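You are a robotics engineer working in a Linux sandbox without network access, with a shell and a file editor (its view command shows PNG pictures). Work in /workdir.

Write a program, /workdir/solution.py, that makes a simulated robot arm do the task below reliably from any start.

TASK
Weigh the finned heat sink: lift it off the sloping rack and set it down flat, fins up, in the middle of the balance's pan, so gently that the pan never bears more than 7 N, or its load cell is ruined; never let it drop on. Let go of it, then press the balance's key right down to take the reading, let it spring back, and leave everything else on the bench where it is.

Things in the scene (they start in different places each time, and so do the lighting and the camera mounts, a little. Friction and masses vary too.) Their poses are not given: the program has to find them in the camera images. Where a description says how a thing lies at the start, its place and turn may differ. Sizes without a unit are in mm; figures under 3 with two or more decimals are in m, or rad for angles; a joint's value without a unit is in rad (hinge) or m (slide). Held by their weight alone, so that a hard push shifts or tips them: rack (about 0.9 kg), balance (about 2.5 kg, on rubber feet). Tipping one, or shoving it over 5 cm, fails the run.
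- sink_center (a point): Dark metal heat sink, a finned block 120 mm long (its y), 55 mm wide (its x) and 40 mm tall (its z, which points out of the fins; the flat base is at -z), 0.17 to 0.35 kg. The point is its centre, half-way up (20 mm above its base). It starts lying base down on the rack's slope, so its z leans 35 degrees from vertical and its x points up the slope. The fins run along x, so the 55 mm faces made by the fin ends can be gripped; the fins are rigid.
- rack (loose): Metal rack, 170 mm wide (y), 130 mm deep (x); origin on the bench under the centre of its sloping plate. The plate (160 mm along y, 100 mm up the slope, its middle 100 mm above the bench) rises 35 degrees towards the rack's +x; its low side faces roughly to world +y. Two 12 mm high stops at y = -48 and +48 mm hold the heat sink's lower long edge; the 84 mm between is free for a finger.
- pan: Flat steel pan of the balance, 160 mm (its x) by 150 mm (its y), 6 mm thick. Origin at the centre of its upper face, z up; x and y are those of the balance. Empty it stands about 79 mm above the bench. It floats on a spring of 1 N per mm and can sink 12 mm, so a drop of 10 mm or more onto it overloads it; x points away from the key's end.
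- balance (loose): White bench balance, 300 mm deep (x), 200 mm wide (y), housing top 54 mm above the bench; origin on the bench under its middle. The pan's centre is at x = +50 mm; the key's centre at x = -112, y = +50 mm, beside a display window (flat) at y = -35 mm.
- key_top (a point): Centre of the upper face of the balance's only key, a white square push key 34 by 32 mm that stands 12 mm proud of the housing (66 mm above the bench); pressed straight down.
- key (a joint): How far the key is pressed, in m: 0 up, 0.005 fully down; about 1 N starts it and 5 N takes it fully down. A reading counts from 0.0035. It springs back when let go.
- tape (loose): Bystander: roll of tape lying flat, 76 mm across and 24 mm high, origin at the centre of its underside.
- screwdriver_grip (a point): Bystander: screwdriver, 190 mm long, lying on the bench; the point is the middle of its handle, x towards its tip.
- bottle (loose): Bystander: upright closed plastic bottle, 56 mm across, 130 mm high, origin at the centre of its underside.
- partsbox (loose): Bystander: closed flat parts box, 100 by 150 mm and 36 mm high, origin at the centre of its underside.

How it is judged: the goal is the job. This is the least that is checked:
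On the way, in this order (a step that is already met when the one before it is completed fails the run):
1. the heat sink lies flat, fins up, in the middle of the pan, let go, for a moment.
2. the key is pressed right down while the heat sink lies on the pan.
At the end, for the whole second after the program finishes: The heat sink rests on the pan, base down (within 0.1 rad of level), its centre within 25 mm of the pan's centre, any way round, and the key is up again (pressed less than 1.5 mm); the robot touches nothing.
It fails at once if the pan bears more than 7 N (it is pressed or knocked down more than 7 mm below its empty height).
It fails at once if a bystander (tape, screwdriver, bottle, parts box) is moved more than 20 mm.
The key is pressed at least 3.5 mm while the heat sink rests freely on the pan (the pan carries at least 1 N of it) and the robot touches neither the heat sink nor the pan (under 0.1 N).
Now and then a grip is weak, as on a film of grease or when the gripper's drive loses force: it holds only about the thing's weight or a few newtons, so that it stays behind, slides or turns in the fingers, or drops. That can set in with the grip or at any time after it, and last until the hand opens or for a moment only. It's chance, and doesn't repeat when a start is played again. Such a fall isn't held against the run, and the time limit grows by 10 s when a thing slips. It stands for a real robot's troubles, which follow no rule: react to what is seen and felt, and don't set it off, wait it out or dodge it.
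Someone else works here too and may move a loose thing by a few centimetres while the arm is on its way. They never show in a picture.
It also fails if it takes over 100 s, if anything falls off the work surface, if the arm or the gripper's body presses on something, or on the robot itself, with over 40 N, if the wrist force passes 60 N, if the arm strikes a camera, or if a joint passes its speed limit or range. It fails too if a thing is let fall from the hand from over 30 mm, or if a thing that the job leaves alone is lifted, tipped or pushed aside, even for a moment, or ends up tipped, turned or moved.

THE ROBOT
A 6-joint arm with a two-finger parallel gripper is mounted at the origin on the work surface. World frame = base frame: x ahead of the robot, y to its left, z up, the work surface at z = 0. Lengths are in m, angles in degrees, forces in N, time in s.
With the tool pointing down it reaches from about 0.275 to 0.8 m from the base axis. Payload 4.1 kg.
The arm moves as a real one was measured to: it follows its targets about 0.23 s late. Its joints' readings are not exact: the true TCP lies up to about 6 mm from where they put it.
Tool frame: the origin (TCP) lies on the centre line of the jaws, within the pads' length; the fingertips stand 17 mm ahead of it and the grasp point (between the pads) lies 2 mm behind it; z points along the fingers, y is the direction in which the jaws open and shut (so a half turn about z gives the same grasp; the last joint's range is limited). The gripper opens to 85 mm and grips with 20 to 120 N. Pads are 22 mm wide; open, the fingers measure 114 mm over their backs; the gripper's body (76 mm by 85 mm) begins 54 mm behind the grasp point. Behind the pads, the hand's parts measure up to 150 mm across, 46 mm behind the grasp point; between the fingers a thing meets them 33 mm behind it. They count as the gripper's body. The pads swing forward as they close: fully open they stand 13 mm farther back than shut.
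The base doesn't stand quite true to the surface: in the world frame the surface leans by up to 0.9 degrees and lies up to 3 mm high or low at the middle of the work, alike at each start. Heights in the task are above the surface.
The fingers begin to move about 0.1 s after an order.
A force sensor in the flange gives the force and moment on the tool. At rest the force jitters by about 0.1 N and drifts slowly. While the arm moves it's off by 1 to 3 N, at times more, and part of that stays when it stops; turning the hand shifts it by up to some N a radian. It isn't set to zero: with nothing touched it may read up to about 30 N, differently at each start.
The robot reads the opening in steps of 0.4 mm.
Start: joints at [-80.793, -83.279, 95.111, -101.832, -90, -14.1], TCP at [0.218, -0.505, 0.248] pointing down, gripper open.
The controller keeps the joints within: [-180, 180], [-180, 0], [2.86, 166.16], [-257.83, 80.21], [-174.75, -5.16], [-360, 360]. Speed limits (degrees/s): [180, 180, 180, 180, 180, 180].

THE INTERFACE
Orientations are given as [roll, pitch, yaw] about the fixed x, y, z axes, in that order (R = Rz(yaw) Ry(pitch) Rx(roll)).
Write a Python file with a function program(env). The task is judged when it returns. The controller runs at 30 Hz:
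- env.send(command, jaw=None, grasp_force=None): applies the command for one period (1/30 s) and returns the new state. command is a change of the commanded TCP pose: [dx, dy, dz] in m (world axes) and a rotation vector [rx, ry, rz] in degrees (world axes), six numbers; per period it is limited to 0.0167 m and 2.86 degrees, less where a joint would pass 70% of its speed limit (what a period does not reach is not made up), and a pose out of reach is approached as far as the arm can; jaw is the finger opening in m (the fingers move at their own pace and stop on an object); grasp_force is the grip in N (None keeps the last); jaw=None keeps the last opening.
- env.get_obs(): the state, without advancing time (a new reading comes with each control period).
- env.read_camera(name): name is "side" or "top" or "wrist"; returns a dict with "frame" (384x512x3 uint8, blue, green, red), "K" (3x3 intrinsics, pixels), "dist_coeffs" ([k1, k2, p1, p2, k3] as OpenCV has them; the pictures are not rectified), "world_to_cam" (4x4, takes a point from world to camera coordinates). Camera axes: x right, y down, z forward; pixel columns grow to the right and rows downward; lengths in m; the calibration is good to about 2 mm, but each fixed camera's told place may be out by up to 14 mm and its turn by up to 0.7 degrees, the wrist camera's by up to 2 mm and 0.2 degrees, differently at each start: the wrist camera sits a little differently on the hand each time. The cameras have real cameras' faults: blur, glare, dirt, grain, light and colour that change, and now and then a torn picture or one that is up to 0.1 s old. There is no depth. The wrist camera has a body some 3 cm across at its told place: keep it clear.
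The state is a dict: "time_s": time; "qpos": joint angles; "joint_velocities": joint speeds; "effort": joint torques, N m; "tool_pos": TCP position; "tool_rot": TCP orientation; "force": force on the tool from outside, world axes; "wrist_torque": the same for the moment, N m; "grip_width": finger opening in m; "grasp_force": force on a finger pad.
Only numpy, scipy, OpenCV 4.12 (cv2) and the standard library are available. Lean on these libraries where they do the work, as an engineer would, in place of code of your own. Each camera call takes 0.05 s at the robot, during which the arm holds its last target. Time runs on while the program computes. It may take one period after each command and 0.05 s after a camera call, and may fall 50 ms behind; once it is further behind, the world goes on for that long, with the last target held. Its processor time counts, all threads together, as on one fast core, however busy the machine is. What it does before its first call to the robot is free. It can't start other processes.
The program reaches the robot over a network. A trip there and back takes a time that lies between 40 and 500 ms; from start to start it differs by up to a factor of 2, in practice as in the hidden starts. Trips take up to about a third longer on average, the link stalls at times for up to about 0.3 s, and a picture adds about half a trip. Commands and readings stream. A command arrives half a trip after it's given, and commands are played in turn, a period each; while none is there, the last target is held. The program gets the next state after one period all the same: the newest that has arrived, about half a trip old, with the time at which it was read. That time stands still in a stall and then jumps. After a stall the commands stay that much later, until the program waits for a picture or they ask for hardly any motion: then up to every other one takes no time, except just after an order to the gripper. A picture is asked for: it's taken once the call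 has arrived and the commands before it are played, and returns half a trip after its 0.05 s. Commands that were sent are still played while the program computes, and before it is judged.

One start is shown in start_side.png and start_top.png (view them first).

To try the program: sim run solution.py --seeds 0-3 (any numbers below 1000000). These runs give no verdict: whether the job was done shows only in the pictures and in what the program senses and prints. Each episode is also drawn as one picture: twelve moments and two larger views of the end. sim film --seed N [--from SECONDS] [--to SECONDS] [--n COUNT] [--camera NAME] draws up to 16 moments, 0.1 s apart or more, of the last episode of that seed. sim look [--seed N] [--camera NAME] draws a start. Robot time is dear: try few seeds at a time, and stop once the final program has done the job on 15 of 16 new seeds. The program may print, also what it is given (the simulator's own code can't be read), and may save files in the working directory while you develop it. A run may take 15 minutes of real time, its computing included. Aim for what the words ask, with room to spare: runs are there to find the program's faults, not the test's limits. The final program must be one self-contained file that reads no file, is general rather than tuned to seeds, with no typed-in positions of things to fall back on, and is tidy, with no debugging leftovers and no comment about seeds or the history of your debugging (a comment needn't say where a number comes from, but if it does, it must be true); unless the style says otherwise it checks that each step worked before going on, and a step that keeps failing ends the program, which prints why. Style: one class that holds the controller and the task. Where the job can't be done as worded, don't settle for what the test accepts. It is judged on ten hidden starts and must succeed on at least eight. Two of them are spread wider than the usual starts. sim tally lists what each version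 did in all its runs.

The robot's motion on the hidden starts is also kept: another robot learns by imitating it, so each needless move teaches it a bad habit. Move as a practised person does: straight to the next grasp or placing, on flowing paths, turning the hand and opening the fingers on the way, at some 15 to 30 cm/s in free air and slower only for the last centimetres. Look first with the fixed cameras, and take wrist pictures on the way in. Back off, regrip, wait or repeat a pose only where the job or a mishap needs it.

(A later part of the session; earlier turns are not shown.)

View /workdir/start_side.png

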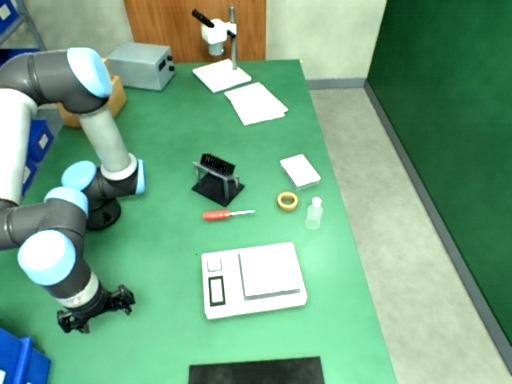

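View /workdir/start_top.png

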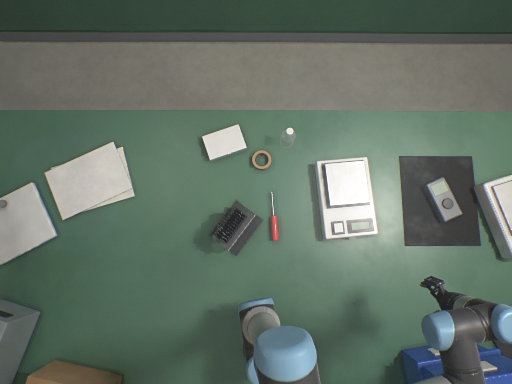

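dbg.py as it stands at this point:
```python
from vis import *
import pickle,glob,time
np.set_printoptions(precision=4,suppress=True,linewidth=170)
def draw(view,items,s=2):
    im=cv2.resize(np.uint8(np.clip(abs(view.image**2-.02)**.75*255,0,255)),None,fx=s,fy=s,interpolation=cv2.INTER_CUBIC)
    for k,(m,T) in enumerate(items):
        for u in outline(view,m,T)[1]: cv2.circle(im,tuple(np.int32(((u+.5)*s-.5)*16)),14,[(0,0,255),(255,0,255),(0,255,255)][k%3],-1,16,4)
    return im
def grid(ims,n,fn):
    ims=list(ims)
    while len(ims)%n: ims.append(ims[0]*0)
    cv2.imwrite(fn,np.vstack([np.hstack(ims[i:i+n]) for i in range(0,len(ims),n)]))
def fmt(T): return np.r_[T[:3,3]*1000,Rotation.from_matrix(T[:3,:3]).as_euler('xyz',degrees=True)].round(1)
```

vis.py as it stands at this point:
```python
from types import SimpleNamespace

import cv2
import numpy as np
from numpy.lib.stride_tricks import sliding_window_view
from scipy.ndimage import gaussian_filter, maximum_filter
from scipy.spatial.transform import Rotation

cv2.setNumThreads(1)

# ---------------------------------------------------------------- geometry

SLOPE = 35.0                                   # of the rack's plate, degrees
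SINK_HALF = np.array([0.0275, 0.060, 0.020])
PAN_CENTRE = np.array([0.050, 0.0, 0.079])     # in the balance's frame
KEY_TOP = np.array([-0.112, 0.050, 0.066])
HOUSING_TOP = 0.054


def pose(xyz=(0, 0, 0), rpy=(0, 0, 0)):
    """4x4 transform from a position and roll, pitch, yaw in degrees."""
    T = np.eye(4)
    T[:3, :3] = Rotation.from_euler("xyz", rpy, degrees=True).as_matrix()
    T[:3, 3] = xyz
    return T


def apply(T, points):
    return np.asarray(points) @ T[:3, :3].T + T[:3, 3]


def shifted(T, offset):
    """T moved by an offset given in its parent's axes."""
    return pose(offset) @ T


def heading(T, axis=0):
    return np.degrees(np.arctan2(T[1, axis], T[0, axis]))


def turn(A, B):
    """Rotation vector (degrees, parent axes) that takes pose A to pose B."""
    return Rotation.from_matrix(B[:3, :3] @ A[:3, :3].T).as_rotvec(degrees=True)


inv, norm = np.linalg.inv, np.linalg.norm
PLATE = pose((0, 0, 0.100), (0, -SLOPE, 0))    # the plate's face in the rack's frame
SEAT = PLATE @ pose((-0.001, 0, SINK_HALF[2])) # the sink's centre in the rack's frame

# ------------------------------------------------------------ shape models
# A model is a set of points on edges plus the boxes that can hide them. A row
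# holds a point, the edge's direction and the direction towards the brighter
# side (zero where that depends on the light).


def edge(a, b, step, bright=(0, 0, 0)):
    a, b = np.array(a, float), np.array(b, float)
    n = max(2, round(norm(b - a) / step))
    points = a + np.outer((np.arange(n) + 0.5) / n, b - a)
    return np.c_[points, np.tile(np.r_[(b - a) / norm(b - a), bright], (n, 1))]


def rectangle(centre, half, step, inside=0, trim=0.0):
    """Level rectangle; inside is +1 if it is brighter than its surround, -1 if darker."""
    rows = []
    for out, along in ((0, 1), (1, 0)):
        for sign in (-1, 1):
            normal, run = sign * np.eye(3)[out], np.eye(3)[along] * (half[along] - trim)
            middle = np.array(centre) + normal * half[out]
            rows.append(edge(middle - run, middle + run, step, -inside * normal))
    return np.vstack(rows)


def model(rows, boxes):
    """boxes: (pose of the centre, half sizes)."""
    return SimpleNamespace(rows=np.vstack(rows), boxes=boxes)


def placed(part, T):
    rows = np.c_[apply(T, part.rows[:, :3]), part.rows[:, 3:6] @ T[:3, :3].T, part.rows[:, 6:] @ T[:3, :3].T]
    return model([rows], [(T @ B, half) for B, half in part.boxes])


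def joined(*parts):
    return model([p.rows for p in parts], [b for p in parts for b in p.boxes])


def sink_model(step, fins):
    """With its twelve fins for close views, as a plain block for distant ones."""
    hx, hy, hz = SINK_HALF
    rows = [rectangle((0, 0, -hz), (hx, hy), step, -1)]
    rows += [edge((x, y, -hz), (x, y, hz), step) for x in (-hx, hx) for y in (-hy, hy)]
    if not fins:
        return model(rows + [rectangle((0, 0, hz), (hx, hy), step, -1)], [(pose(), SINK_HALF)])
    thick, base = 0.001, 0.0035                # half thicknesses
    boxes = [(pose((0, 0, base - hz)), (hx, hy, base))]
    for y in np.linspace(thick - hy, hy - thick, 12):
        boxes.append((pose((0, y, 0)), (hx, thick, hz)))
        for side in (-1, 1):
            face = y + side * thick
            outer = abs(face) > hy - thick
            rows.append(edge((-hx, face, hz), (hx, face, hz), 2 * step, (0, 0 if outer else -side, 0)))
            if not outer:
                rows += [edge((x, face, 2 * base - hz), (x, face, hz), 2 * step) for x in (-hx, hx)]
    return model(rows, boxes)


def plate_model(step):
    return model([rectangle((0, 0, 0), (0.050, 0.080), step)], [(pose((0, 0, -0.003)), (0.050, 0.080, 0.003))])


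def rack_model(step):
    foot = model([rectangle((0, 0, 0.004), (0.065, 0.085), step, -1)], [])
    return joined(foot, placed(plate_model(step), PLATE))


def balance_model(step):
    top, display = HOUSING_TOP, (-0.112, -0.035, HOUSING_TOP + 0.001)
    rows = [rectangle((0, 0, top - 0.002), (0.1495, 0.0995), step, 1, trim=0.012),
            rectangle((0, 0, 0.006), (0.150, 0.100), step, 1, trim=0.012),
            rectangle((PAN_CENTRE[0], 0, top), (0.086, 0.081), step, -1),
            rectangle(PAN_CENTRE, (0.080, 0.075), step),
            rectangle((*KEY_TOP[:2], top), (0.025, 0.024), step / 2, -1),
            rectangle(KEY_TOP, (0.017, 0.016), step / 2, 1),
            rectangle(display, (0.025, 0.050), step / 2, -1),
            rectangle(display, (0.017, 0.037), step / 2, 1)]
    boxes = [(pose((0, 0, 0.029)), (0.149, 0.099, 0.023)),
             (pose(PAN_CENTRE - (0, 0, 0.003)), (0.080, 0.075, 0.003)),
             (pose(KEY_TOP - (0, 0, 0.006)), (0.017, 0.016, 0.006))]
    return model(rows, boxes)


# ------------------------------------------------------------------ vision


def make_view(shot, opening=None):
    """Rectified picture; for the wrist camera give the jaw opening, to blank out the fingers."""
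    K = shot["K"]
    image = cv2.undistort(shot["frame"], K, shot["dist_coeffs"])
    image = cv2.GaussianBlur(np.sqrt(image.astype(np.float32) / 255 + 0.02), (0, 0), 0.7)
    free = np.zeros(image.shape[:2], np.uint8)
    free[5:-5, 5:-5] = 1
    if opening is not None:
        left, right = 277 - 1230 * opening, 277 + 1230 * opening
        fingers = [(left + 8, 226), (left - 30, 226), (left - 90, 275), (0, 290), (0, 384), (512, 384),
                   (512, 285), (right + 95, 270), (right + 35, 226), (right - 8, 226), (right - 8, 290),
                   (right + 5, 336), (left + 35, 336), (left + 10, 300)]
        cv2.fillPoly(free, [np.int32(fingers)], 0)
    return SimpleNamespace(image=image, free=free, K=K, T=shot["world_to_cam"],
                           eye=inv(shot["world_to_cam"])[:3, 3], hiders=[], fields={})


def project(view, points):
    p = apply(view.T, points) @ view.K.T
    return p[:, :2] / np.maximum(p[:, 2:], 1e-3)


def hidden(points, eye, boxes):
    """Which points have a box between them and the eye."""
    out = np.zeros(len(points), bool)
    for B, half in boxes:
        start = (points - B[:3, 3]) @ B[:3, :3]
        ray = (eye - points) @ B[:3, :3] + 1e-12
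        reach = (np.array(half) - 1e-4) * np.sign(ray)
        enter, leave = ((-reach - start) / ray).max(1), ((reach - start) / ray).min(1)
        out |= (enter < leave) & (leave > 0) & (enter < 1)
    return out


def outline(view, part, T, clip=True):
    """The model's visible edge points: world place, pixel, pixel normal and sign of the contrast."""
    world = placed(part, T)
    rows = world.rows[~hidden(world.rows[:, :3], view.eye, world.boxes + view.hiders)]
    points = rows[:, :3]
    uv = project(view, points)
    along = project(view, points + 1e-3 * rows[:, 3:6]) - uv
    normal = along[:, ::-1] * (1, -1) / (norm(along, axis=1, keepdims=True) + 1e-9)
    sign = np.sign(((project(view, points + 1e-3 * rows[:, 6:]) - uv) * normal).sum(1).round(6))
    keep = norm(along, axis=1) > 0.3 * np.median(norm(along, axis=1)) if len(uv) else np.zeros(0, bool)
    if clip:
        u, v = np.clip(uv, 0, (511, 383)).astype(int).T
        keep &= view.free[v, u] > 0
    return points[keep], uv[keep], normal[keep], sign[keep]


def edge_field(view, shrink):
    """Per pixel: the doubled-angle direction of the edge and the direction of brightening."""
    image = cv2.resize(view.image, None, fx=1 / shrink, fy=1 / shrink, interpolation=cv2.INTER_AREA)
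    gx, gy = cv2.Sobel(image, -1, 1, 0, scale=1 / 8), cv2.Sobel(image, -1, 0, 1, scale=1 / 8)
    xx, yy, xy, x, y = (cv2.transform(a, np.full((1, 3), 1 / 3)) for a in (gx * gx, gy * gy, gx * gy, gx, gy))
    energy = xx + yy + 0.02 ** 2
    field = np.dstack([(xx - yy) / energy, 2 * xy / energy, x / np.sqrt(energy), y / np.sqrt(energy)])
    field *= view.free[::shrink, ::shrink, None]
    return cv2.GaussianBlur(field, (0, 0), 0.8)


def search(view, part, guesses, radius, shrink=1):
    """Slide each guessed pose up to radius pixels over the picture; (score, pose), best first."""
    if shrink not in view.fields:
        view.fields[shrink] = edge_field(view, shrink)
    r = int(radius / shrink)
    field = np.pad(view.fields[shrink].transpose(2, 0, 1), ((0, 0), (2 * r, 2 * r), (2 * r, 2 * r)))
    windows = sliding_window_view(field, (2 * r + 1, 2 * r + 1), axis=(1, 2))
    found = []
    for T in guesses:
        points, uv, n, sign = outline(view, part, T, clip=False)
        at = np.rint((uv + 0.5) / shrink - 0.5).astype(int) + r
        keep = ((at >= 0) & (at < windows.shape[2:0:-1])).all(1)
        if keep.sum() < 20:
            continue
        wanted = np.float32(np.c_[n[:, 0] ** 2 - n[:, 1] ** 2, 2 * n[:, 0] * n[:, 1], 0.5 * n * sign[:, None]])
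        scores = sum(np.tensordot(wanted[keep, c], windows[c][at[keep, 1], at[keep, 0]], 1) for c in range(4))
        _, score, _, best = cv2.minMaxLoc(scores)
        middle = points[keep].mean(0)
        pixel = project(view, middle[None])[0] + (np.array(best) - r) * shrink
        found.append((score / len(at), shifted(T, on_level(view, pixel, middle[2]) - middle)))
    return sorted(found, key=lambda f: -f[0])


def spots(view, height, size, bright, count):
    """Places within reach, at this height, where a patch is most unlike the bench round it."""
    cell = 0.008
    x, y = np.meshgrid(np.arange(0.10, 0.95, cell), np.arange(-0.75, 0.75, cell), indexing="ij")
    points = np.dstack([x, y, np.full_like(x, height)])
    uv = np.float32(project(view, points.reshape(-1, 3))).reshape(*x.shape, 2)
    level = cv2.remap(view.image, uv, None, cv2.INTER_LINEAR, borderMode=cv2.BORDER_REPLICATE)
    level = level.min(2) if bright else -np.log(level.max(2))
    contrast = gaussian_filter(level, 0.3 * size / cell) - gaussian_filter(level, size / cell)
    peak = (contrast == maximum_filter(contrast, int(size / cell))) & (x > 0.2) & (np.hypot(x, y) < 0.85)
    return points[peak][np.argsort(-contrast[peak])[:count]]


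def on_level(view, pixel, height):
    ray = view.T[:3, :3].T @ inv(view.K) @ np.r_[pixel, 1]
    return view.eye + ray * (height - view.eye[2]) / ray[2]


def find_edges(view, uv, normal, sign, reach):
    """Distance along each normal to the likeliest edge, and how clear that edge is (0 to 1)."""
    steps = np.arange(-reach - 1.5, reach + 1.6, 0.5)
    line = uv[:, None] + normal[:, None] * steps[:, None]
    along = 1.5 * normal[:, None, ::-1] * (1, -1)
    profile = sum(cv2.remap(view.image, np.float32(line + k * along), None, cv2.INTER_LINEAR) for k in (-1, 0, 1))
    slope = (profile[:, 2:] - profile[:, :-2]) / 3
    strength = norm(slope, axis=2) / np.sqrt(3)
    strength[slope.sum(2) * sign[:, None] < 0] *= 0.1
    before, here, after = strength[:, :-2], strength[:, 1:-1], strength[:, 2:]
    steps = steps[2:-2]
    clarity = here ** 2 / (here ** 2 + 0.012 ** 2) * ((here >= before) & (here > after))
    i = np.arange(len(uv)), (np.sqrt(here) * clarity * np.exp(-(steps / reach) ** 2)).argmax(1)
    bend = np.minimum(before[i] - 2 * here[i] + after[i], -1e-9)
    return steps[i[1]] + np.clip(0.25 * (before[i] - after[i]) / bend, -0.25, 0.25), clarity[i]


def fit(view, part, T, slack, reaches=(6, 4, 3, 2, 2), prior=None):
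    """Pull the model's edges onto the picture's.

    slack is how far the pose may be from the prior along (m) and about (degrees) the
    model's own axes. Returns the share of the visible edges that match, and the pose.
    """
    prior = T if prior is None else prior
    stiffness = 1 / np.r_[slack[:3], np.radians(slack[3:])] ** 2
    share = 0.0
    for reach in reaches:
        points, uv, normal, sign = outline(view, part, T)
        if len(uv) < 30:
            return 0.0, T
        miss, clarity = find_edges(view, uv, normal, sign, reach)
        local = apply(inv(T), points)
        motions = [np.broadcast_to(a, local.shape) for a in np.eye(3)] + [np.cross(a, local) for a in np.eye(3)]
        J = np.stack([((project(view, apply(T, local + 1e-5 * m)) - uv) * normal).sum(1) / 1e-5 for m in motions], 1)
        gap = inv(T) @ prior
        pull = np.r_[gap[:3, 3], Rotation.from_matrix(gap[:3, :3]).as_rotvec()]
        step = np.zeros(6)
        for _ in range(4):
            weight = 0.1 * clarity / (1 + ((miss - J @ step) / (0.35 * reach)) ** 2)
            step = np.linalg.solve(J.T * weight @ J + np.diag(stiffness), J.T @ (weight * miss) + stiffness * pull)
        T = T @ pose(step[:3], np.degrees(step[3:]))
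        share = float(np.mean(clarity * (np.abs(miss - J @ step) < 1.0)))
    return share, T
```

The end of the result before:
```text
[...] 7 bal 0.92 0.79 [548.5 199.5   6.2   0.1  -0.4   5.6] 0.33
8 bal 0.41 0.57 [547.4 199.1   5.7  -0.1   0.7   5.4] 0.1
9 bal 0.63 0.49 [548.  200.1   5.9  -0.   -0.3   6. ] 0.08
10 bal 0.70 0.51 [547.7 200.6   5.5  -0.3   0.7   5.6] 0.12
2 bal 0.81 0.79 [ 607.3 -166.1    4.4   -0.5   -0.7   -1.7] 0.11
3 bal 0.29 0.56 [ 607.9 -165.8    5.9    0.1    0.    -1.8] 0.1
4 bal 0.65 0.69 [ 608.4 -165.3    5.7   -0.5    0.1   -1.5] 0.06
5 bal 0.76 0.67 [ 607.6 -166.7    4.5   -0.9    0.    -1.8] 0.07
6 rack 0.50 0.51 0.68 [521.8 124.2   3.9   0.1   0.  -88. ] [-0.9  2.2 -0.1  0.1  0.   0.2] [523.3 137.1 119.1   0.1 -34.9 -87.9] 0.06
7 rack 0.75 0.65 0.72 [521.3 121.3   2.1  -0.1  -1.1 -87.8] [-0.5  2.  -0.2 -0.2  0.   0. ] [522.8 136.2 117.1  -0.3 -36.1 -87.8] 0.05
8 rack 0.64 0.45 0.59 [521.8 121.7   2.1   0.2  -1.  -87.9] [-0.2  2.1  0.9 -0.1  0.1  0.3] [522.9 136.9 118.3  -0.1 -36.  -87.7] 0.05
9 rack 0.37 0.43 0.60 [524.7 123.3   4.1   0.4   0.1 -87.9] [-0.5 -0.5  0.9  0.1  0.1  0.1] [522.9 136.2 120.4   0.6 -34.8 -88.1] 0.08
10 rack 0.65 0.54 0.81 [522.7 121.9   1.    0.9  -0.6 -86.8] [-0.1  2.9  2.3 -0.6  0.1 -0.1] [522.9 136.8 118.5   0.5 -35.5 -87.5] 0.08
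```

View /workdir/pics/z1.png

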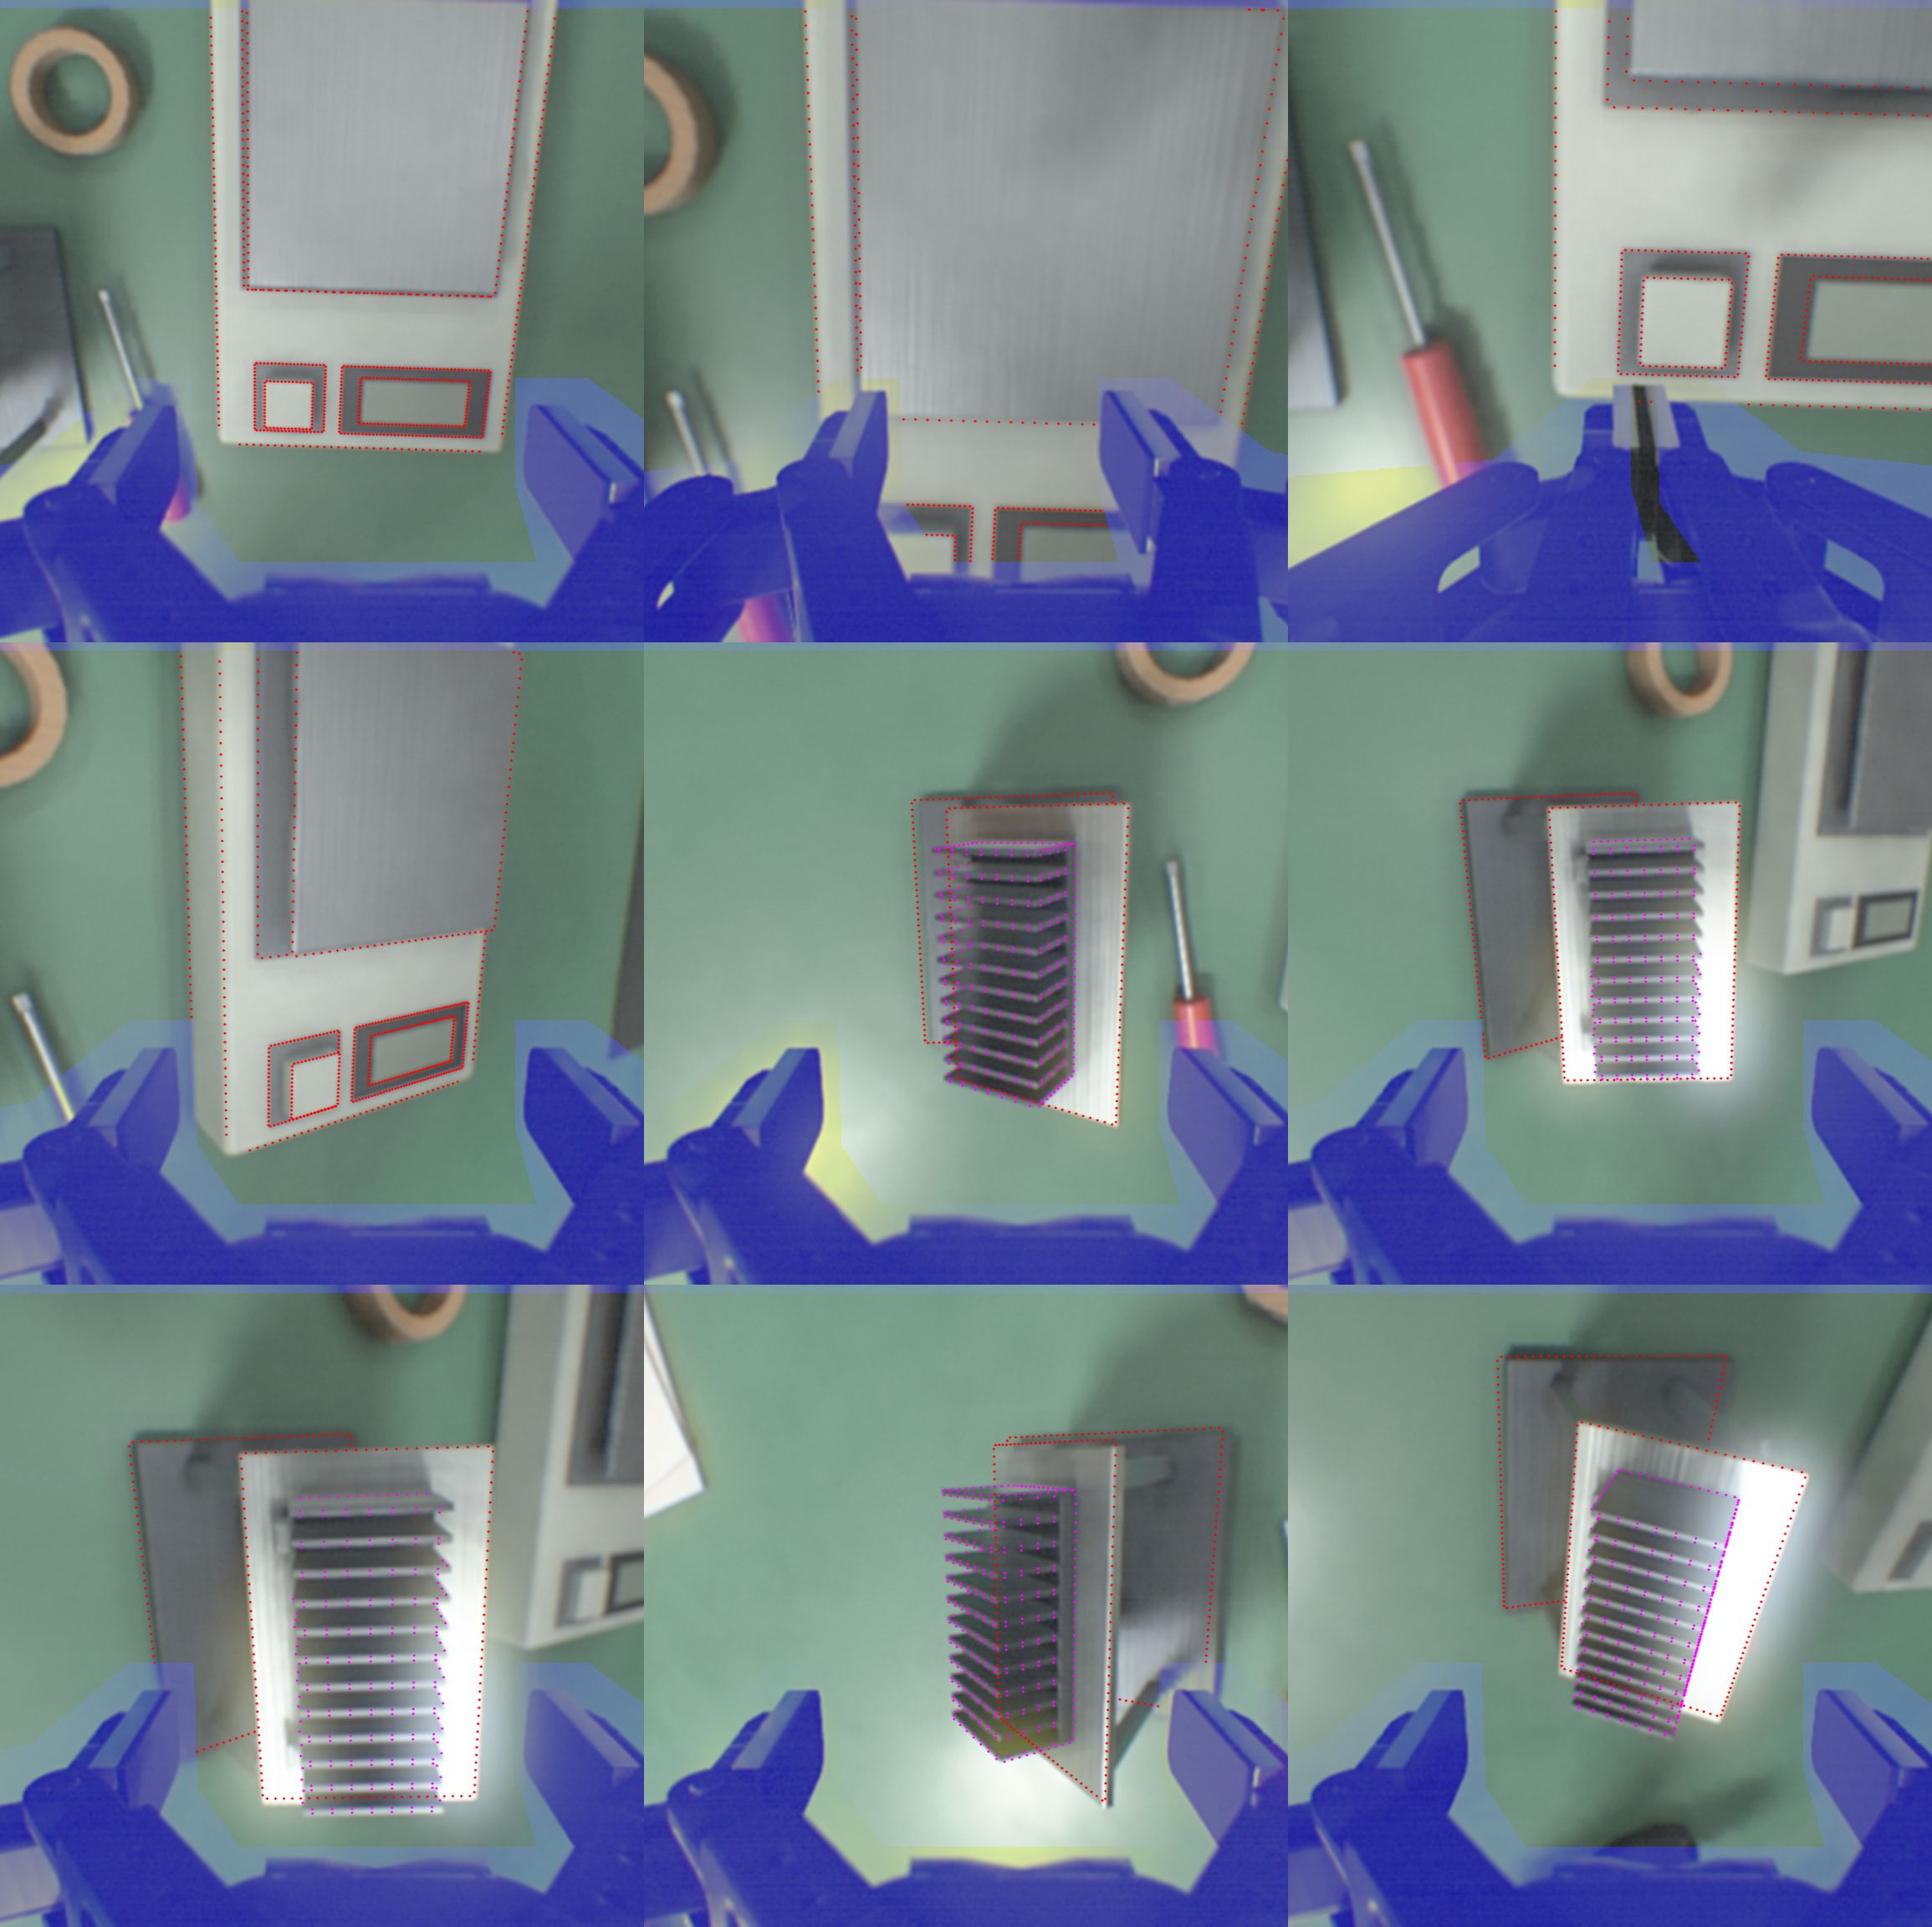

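```bash
cd /workdir; cat > t3.py <<'E'
from dbg import *
from scipy.optimize import least_squares
names=['house','well','pan','bezel','key','disp','lcd']
X0=np.array([[0,0,.052,.1495,.0995],[.05,0,.054,.086,.081],[.05,0,.079,.08,.075],[-.112,.05,.054,.025,.024],[-.112,.05,.066,.017,.016],[-.112,-.035,.055,.025,.05],[-.112,-.035,.055,.017,.037]])
ins=[1,-1,0,-1,1,-1,1];BL=balance_model(.005)
for ks in ((0,),(1,),(0,1)):
  V=[]
  for k,B0,ri in ((0,(.548,.2,5.6),range(7,11)),(1,(.608,-.166,-1.7),range(2,6))):
    if k not in ks: continue
    P=pickle.load(open(f'data/ex_{k}.pkl','rb'))['pics']
    for i in ri:
        v=make_view(P[i],P[i]['obs']['grip_width']);V.append([v,fit(v,BL,pose((*B0[:2],.005),(0,0,B0[2])),[.05,.05,.005,1,1,10])[1]])
  X=X0.copy()
  for it,reach in enumerate((6,4,3,2)):
    obs=[]
    for j,(v,T) in enumerate(V):
        bx=BL.boxes[:1]+[(pose(X[2,:3]-(0,0,.003)),(*X[2,3:],.003))]+BL.boxes[2:]
        for g in range(7):
            p,uv,n,s=outline(v,model([rectangle(X[g,:3],X[g,3:],.004,ins[g],.012*(g==0))],bx),T)
            if len(p)==0: continue
            m,c=find_edges(v,uv,n,s,reach);l=(apply(inv(T),p)[:,:2]-X[g,:2])/X[g,3:]
            obs.append((j,g,l,uv+n*m[:,None],n,c))
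    sig=np.full((7,5),5e-3);sig[:,:2]=1e-5;sig[2,3:]=sig[4,3:]=1e-5;sig[3,2]=1e-5
    def res(x):
        Y=X0+x[:35].reshape(7,5)*1e-3;Ts=[T@pose(d[:3]*1e-3,d[3:]) for (v,T),d in zip(V,x[35:].reshape(-1,6))]
        return np.concatenate([c*((project(V[j][0],apply(Ts[j],np.c_[l*Y[g,3:]+Y[g,:2],np.full(len(l),Y[g,2])]))-uv)*n).sum(1) for j,g,l,uv,n,c in obs]+[(x[:35]*1e-3/sig.ravel())])
    r=least_squares(res,np.r_[(X-X0).ravel()*1e3,np.zeros(6*len(V))],loss='soft_l1',f_scale=.4,max_nfev=12)
    X=X0+r.x[:35].reshape(7,5)*1e-3
    for e,d in zip(V,r.x[35:].reshape(-1,6)): e[1]=e[1]@pose(d[:3]*1e-3,d[3:])
  for n,x in zip(names,X):print(n,(x*1e3).round(1))
  for v,T in V:print(fmt(T))
E
python3 t3.py
```

```text
house [  0.    0.   47.2 150.6 100.4]
well [50.  -0.  54.2 87.6 82.6]
pan [50.   0.  76.3 80.  75. ]
bezel [-112.    50.    54.    24.3   23. ]
key [-112.    50.    62.8   17.    16. ]
disp [-112.   -35.    53.4   23.9   49.2]
lcd [-112.   -35.    55.2   15.6   35.7]
[548.5 199.    7.4  -0.1  -0.    5.6]
[548.1 199.3   7.1   0.2   0.    5.7]
[548.3 199.8   7.6   0.3   0.8   5.4]
[548.9 200.9   7.6  -0.3   0.    5.5]
house [  0.    0.   50.  149.6 100.2]
well [50.  -0.  53.8 86.9 83.4]
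pan [50.   0.  76.9 80.  75. ]
bezel [-112.    50.    54.    25.1   23.9]
key [-112.    50.    64.9   17.    16. ]
disp [-112.   -35.    54.3   24.6   49.8]
lcd [-112.   -35.    56.1   15.7   35.7]
[ 607.3 -166.5    5.1   -0.4   -0.2   -1.8]
[ 607.8 -166.1    5.8   -0.5    0.1   -1.8]
[ 609.1 -166.1    8.3   -0.6   -0.3   -1.9]
[ 609.7 -164.5    8.5   -0.5   -0.7   -1.6]
house [  0.    0.   50.  150.   99.7]
well [50.  -0.2 53.9 87.6 83. ]
pan [50.  -0.  76.3 80.  74.9]
bezel [-112.    50.    54.    24.8   23.5]
key [-112.    50.    63.8   17.    16. ]
disp [-112.   -35.    53.6   24.2   49.4]
lcd [-112.   -35.    55.3   15.6   35.6]
[548.5 199.1   7.4  -0.   -0.1   5.6]
[548.2 199.1   7.2  -0.1  -0.    5.6]
[548.7 200.1   8.5   0.5   0.4   5.3]
[549.  200.6   7.4  -0.4  -0.    5.5]
[ 608.3 -166.6    7.9   -0.6    0.5   -1.8]
[ 608.3 -165.8    6.9   -0.3    0.2   -1.8]
[ 609.7 -165.8   10.7   -0.4   -0.6   -2. ]
[ 610.7 -162.5   11.1   -0.3   -0.7   -1.6]
```

```bash
cd /workdir; python3 - <<'E'
s=open('vis.py').read()
a=s.index('    top, display = HOUSING_TOP');b=s.index('    boxes = [(pose((0, 0, 0.029))')
s=s[:a]+'''    trim_top, display = HOUSING_TOP + 0.002, (-0.112, -0.035)
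    rows = [rectangle((0, 0, 0.052), (0.150, 0.100), step, 1, trim=0.012),
            rectangle((0, 0, 0.006), (0.150, 0.100), step, 1, trim=0.012),
            rectangle((*PAN_CENTRE[:2], trim_top), (0.0873, 0.083), step, -1),
            rectangle(PAN_CENTRE, (0.080, 0.075), step),
            rectangle((*KEY_TOP[:2], trim_top), (0.025, 0.024), step / 2, -1),
            rectangle(KEY_TOP, (0.017, 0.016), step / 2, 1),
            rectangle((*display, trim_top), (0.0245, 0.0497), step / 2, -1),
            rectangle((*display, trim_top + 0.0015), (0.0157, 0.0357), step / 2, 1)]
'''+s[b:]
s=s.replace("""        cv2.fillPoly(free, [np.int32(fingers)], 0)""","""        cv2.fillPoly(free, [np.int32(fingers[:4] + [(left + 35, 384)] + fingers[-2:])], 0)
        cv2.fillPoly(free, [np.int32(fingers[4:-2] + [(right + 5, 384)])], 0)
        free[336:] = 0""")
a=s.index('        fingers = [(left');b=s.index('    return SimpleNamespace(image')
s=s[:a]+'''        for finger in ([(left + 8, 224), (left - 30, 224), (left - 90, 270), (0, 285), (0, 340),
                        (left + 37, 340), (left + 10, 300)],
                       [(right - 8, 224), (right + 35, 224), (right + 95, 270), (512, 285), (512, 340),
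                        (right + 5, 340), (right - 8, 290)]):
            cv2.fillPoly(free, [np.int32(finger)], 0)
        free[336:] = 0
'''+s[b:]
s=s.replace("""    return SimpleNamespace(image=image, free=free, K=K, T=shot["world_to_cam"],
                           eye=inv(shot["world_to_cam"])[:3, 3], hiders=[], fields={})
""","""    return SimpleNamespace(image=image, free=free, K=K, T=shot["world_to_cam"],
                           eye=inv(shot["world_to_cam"])[:3, 3], fields={})


def seen_from(view, frame):
    \"\"\"The same picture, with poses counted in another frame.\"\"\"
    return SimpleNamespace(**{**vars(view), "T": view.T @ frame, "eye": apply(inv(frame), view.eye)})


def without_sink(view, sink):
    \"\"\"The same picture with the heat sink blanked out.\"\"\"
    hull = cv2.convexHull(np.int32(project(view, apply(sink, CORNERS * (SINK_HALF + 0.002)))))
    return SimpleNamespace(**{**vars(view), "free": cv2.fillConvexPoly(view.free.copy(), hull, 0), "fields": {}})
""").replace(" + view.hiders","")
s=s.replace("PAN_CENTRE = ","CORNERS = np.array([(x, y, z) for x in (-1, 1) for y in (-1, 1) for z in (-1, 1)])\nPAN_CENTRE = ",1)
s=s.replace("""model's own axes. Returns the share of the visible edges that match, and the pose.""","""model's own axes. Returns the pose, the share of the visible edges that match, and the
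    doubt (m) that is left about the position.""")
s=s.replace("            return 0.0, T\n","            return SimpleNamespace(pose=T, share=0.0, doubt=1.0)\n").replace("    share = 0.0\n","")
s=s.replace("""            step = np.linalg.solve(J.T * weight @ J + np.diag(stiffness), J.T @ (weight * miss) + stiffness * pull)""","""            spread = inv(J.T * weight @ J + np.diag(stiffness))
            step = spread @ (J.T @ (weight * miss) + stiffness * pull)""")
s=s.replace("""        share = float(np.mean(clarity * (np.abs(miss - J @ step) < 1.0)))
    return share, T""","""    share = float(np.mean(clarity * (np.abs(miss - J @ step) < 1.2)))
    return SimpleNamespace(pose=T, share=share, doubt=float(np.sqrt(spread.diagonal()[:3].max())))""")
open('vis.py','w').write(s)
E
cat > ctl.py <<'E'


PERIOD = 1 / 30
OPEN = 0.085
FINGERTIP = 0.017
GRIP_FORCE = 60
HOLD = pose((0, 0, 0.004), (180, 0, 90))       # the sink in the tool's frame, properly gripped
DOWN = pose(rpy=(180, 0, 0))
UP = np.array([0, 0, 1.0])


class Weigher:
    def __init__(self, env):
        self.env = env
        self.rack_far = joined(rack_model(0.008), placed(sink_model(0.006, False), SEAT))
        self.rack_near = joined(rack_model(0.005), placed(sink_model(0.005, False), SEAT))
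        self.sink_near = sink_model(0.004, True)
        self.balance_far, self.balance_near = balance_model(0.016), balance_model(0.005)
        self.obs = env.get_obs()
        self.target = self.measured()
        self.jaw = OPEN

    def measured(self):
        return pose(self.obs["tool_pos"], self.obs["tool_rot"])

    def step(self, T):
        command = np.r_[T[:3, 3] - self.target[:3, 3], turn(self.target, T)]
        self.obs = self.env.send(command, jaw=self.jaw, grasp_force=GRIP_FORCE)
        self.target = T

    def wait(self, seconds):
        for _ in range(round(seconds / PERIOD)):
            self.step(self.target)

    def move(self, goal, via=(), speed=0.28, slow=(0.0, 0.0), turning=(0.0, 1.0), stop=None):
        start, u = self.target, np.linspace(0, 1, 200)
        path = BPoly(np.array([start[:3, 3], *via, goal[:3, 3]])[:, None], [0, 1])(u)
        spin = turn(start, goal)
        phase = np.clip((u - turning[0]) / (turning[1] - turning[0]), 0, 1)
        phase = phase ** 2 * (3 - 2 * phase)
        ds = np.maximum(norm(np.diff(path, axis=0), axis=1), np.diff(phase) * norm(spin) * speed / 65) + 1e-9
        done = np.cumsum(ds) - ds / 2
        left = ds.sum() - done
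        accel = 0.6
        v = np.minimum(speed, np.sqrt(2 * accel * np.minimum(done, left)))
        if slow[0]:
            v = np.minimum(v, np.sqrt(slow[1] ** 2 + 2 * accel * np.maximum(left - slow[0], 0)))
        times = np.r_[0, np.cumsum(ds / v)]
        for t in np.linspace(0, times[-1], int(times[-1] / PERIOD) + 2)[1:]:
            T = np.eye(4)
            T[:3, :3] = Rotation.from_rotvec(spin * np.interp(t, times, phase), degrees=True).as_matrix() @ start[:3, :3]
            T[:3, 3] = [np.interp(t, times, axis) for axis in path.T]
            self.step(T)
            if stop and stop():
                return False
        return True

    def look(self, settle=0.3):
        self.wait(settle)
        shot = self.env.read_camera("wrist")
        self.obs = self.env.get_obs()
        return make_view(shot, self.obs["grip_width"])

    def run(self):
        v = make_view(self.env.read_camera("top"))
        level = [.05, .05, 1e-4, .01, .01, 10]
        f = search(v, self.balance_far, [pose((*p[:2], 0), (0, 0, a)) for p in spots(v, .06, .2, True, 2) for a in range(-42, 43, 6)], 28, 2)
        B = fit(v, self.balance_far, f[0][1], level, (3, 2, 2)).pose
        g = search(v, self.rack_far, [pose((*p[:2], 0), (0, 0, a - 90)) for p in spots(v, .12, .08, False, 3) for a in range(-80, 81, 8)], 16, 1)
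        R = fit(v, self.rack_far, g[0][1], level, (3, 2, 2)).pose
        print('top', fmt(B), fmt(R))
        G = R @ SEAT @ inv(HOLD) @ pose((0, 0, -0.09))
        self.move(G, [G[:3, 3] + 0.07 * UP + 0.25 * (self.target[:3, 3] - G[:3, 3])])
        v = self.look()
        f = search(v, self.rack_near, [R @ pose(rpy=(0, 0, a)) for a in range(-12, 13, 4)], 105, 3)
        r = fit(v, self.rack_near, f[0][1], [.05, .05, .005, 1, 1, 10])
        s = fit(v, self.sink_near, r.pose @ SEAT, [.003, .005, .003, .7, .7, 2], (4, 3, 2, 2))
        print('rack', f[0][0], r.share, s.share, fmt(r.pose), fmt(s.pose))
        G = s.pose @ inv(HOLD)
        self.move(G, [apply(G, (0, 0, -0.06))], speed=0.15, slow=(0.015, 0.05))
        self.wait(0.1)
        self.jaw = 0.0
        v = self.look(0.5)
        slack = [.002, .005, .004, 3, .5, .5]
        h = fit(seen_from(v, self.target), self.sink_near, HOLD, slack)
        print('hand', h.share, fmt(h.pose), self.obs['grip_width'], self.obs['grasp_force'])
        G = B @ pose(PAN_CENTRE + (0.015, 0, 0.045 + 0.024)) @ DOWN
        a = self.target[:3, 3]
        self.move(G, [a + (0, 0, 0.09), (a + G[:3, 3]) / 2 * (1, 1, 0) + 0.26 * UP, G[:3, 3] + 0.04 * UP], turning=(0.12, 0.95))
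        v = self.look()
        h = fit(seen_from(v, self.target), self.sink_near, h.pose, slack)
        print('hand', h.share, fmt(h.pose), self.obs['grip_width'], self.obs['grasp_force'])
        v = without_sink(v, self.target @ h.pose)
        f = search(v, self.balance_near, [shifted(B, (0, 0, z)) @ pose(rpy=(0, 0, a)) for a in range(-6, 7, 3) for z in (0, .006)], 120, 4)
        b = fit(v, self.balance_near, f[0][1], [.05, .05, .008, .7, .7, 10], (8, 5, 3, 2, 2))
        B = b.pose
        print('bal', f[0][0], b.share, b.doubt, fmt(B))
        G = B @ pose(PAN_CENTRE + (0, 0, 0.020), (0, 0, -90)) @ inv(h.pose)
        self.move(shifted(G, 0.004 * UP), [G[:3, 3] + 0.02 * UP], speed=0.15, slow=(0.004, 0.02))
        self.move(shifted(G, -0.003 * UP), speed=0.005)
        self.wait(1.0)
        print('MARK pan', self.obs['time_s'], G[2, 3])
        self.jaw = OPEN
        self.wait(0.45)
        A = B @ pose((-0.05, 0.03, 0.175)) @ DOWN
        self.move(A, [self.target[:3, 3] + 0.075 * UP])
        v = self.look()
        s = fit(v, self.sink_near, G @ h.pose, [.005, .005, .003, 1, 1, 3])
        b = fit(without_sink(v, s.pose), self.balance_near, B, [.05, .05, .004, .7, .7, 10])
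        print('after', s.share, b.share, fmt(b.pose), fmt(inv(b.pose) @ s.pose))
        K = b.pose @ pose(KEY_TOP + FINGERTIP * UP) @ DOWN
        self.jaw = 0.0
        self.move(shifted(K, 0.005 * UP), [K[:3, 3] + 0.08 * UP], slow=(0.006, 0.03))
        self.wait(0.8)
        f0 = self.obs['force'][2]
        self.move(shifted(K, -0.008 * UP), speed=0.002, stop=lambda: self.obs['force'][2] - f0 > 8)
        print('MARK key', self.obs['time_s'], K[2, 3])
        self.move(shifted(K, 0.04 * UP))
        self.wait(0.5)


def program(env):
    Weigher(env).run()
E
cat > tail.py <<'E'


import pickle, time, traceback
np.set_printoptions(precision=4,suppress=True,linewidth=170)
def fmt(T): return np.r_[T[:3,3]*1000,Rotation.from_matrix(T[:3,:3]).as_euler('xyz',degrees=True)].round(1)
class Rec:
    def __init__(s,env): s.env=env;s.log=[];s.pics=[]
    def get_obs(s): return s.env.get_obs()
    def send(s,c,jaw=None,grasp_force=None):
        o=s.env.send(c,jaw=jaw,grasp_force=grasp_force);s.log.append((np.array(c),jaw,o));return o
    def read_camera(s,n):
        c=s.env.read_camera(n);s.pics.append(dict(c,name=n,obs=s.env.get_obs(),i=len(s.log)));return c
_program=program
def program(env):
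    r=Rec(env)
    try: _program(r)
    except Exception as e:
        print(traceback.format_exc())
    finally:
        fn='runs/%d.pkl'%(time.time_ns()//1000%10**10);pickle.dump({'log':r.log,'pics':r.pics},open(fn,'wb'));print('FILE',fn)
E
sed -i 's/^from scipy.ndimage/from scipy.interpolate import BPoly\nfrom scipy.ndimage/' vis.py
mkdir -p runs; cat vis.py ctl.py tail.py > dev.py; sim run dev.py --seeds 0-3
```

```text
seed 0: ran (26.47 s, 0.72 s of it while the program computed)
  peaks (forces smoothed over 0.04 s; joint_speed as a share of its limit): {'wrist_N': 24.08, 'joint_speed': 0.23}
  printed:
    top [557.6 201.8   0.    0.    0.    4.8] [ 530.3 -322.     0.    -0.    -0.  -126.7]
    rack 0.6805443141771399 0.4511314954540135 0.5830487480296697 [ 523.6 -327.1    0.4    0.5   -0.2 -125. ] [ 531.6 -314.8  117.7    0.6  -35.2 -125.7]
    hand 0.41969008462899243 [   0.5   -0.6    1.3 -179.5   -0.    89.9] 0.054115 68.87699604034424
    hand 0.5642159925825583 [  0.5  -0.6  -3.5 179.3  -0.   89.9] 0.054115 67.75925874710083
    bal 0.16641427182603155 0.5703138165919152 0.0015842243237293864 [548.5 198.6   4.4   0.1  -0.2   5.7]
    MARK pan 13.5917 0.10005964272120325
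    after 0.6177852727197958 0.8310509870603722 [547.9 199.1   4.4   0.4   0.1   5.4] [ 52.6  -0.9  99.    0.2  -0.3 -89.6]
    MARK key 23.6417 0.0878338536527707
    FILE runs/6031636365.pkl
seed 1: ran (25.57 s, 0.48 s of it while the program computed)
  peaks (forces smoothed over 0.04 s; joint_speed as a share of its limit): {'wrist_N': 21.03, 'joint_speed': 0.29}
  printed:
    top [ 597.5 -146.4   -0.     0.     0.    -2.2] [511.5 138.3   0.   -0.   -0.  -88.6]
    rack 0.7397378620348478 0.49581282566774576 0.7472857717465411 [522.5 121.1   1.5   0.3  -1.  -87.9] [523.1 136.7 117.8   0.1 -36.  -87.8]
    hand 0.5159894139249128 [  0.    0.5   2.  178.9   0.   90. ] 0.054115 66.64811611175537
    hand 0.5602339855919558 [ -1.4  -0.1   1.4 178.6   0.   89.9] 0.054115 65.0056529045105
    bal 0.28609120760032597 0.7708941717581905 0.0009372600564125861 [ 609.  -166.     5.2   -0.    -0.3   -1.8]
    MARK pan 13.025 0.10586766001202871
    after 0.6028159239361223 0.8312800513321386 [ 608.1 -165.9    4.9   -0.     0.3   -2. ] [ 52.7   1.1  99.9   0.5   0.  -89.9]
    MARK key 22.85 0.08845960192852349
    FILE runs/6028259334.pkl
seed 2: ran (24.84 s, 0.34 s of it while the program computed)
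  peaks (forces smoothed over 0.04 s; joint_speed as a share of its limit): {'wrist_N': 22.43, 'joint_speed': 0.22}; upsets: ['balance was moved 19 mm at 8.8 s']
  printed:
    top [578.4 215.2   0.    0.   -0.  -10.4] [ 624.3 -187.9    0.     0.    -0.  -100.6]
    rack 0.7011515747608067 0.5371810595389711 0.750906111069716 [ 611.8 -192.2    3.8   -0.2   -0.8 -101.4] [ 614.2 -176.9  120.6   -0.4  -35.8 -100.7]
    hand 0.4766350458084334 [   0.4    0.1    3.1 -179.2   -0.    90. ] 0.054905 21.4488422870636
    hand 0.5109666325761272 [ -0.6   0.6   2.  178.3  -0.   90. ] 0.054115 70.80101251602173
    bal 0.2782661733531541 0.8097680599665643 0.0009547006591467251 [582.7 202.2   3.1  -0.3  -0.4 -10. ]
    MARK pan 12.8167 0.104413919588052
    after 0.5074439301447854 0.841972406025403 [582.  202.4   3.2  -0.1  -0.1 -10.1] [ 53.4   0.   99.9   0.2  -0.2 -90. ]
    MARK key 22.0 0.08595478411719491
    FILE runs/6026440897.pkl
seed 3: ran (26.13 s, 0.33 s of it while the program computed)
  peaks (forces smoothed over 0.04 s; joint_speed as a share of its limit): {'wrist_N': 26.8, 'joint_speed': 0.29}; upsets: ['balance was moved 25 mm at 2.9 s']
  printed:
    top [ 553.2 -168.7    0.    -0.    -0.    -7.8] [ 476.3  108.1    0.    -0.    -0.  -103.4]
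    rack 0.7162437934380073 0.606313135521996 0.6746096548184429 [ 478.   116.4    3.7    0.4   -0.9 -102.4] [ 478.5  130.5  118.9    0.   -35.8 -102.5]
    hand 0.6415282247383113 [  0.3   0.2   2.5 179.5  -0.   90. ] 0.054115 67.4192476272583
    hand 0.7075172312533051 [  -0.9   -0.9    1.4 -179.9   -0.    90. ] 0.054115 65.3886616230011
    bal 0.1766354567713017 0.44925742873359137 0.001474131670478585 [ 530.2 -137.4    5.6   -0.1    0.    -7.6]
    MARK pan 13.125 0.10597680199332069
    after 0.5033809419085872 0.4357645200150702 [ 530.  -137.5    5.7    0.    -0.    -7.7] [ 52.   -0.9  99.4  -0.1  -0.2 -90.2]
    MARK key 23.3417 0.0886808584223759
    FILE runs/6027509768.pkl
seed 0 drawn, picture: /workdir/pics/film_14_0.png
seed 1 drawn, picture: /workdir/pics/film_14_1.png
seed 2 drawn, picture: /workdir/pics/film_14_2.png
seed 3 drawn, picture: /workdir/pics/film_14_3.png
4 run
```

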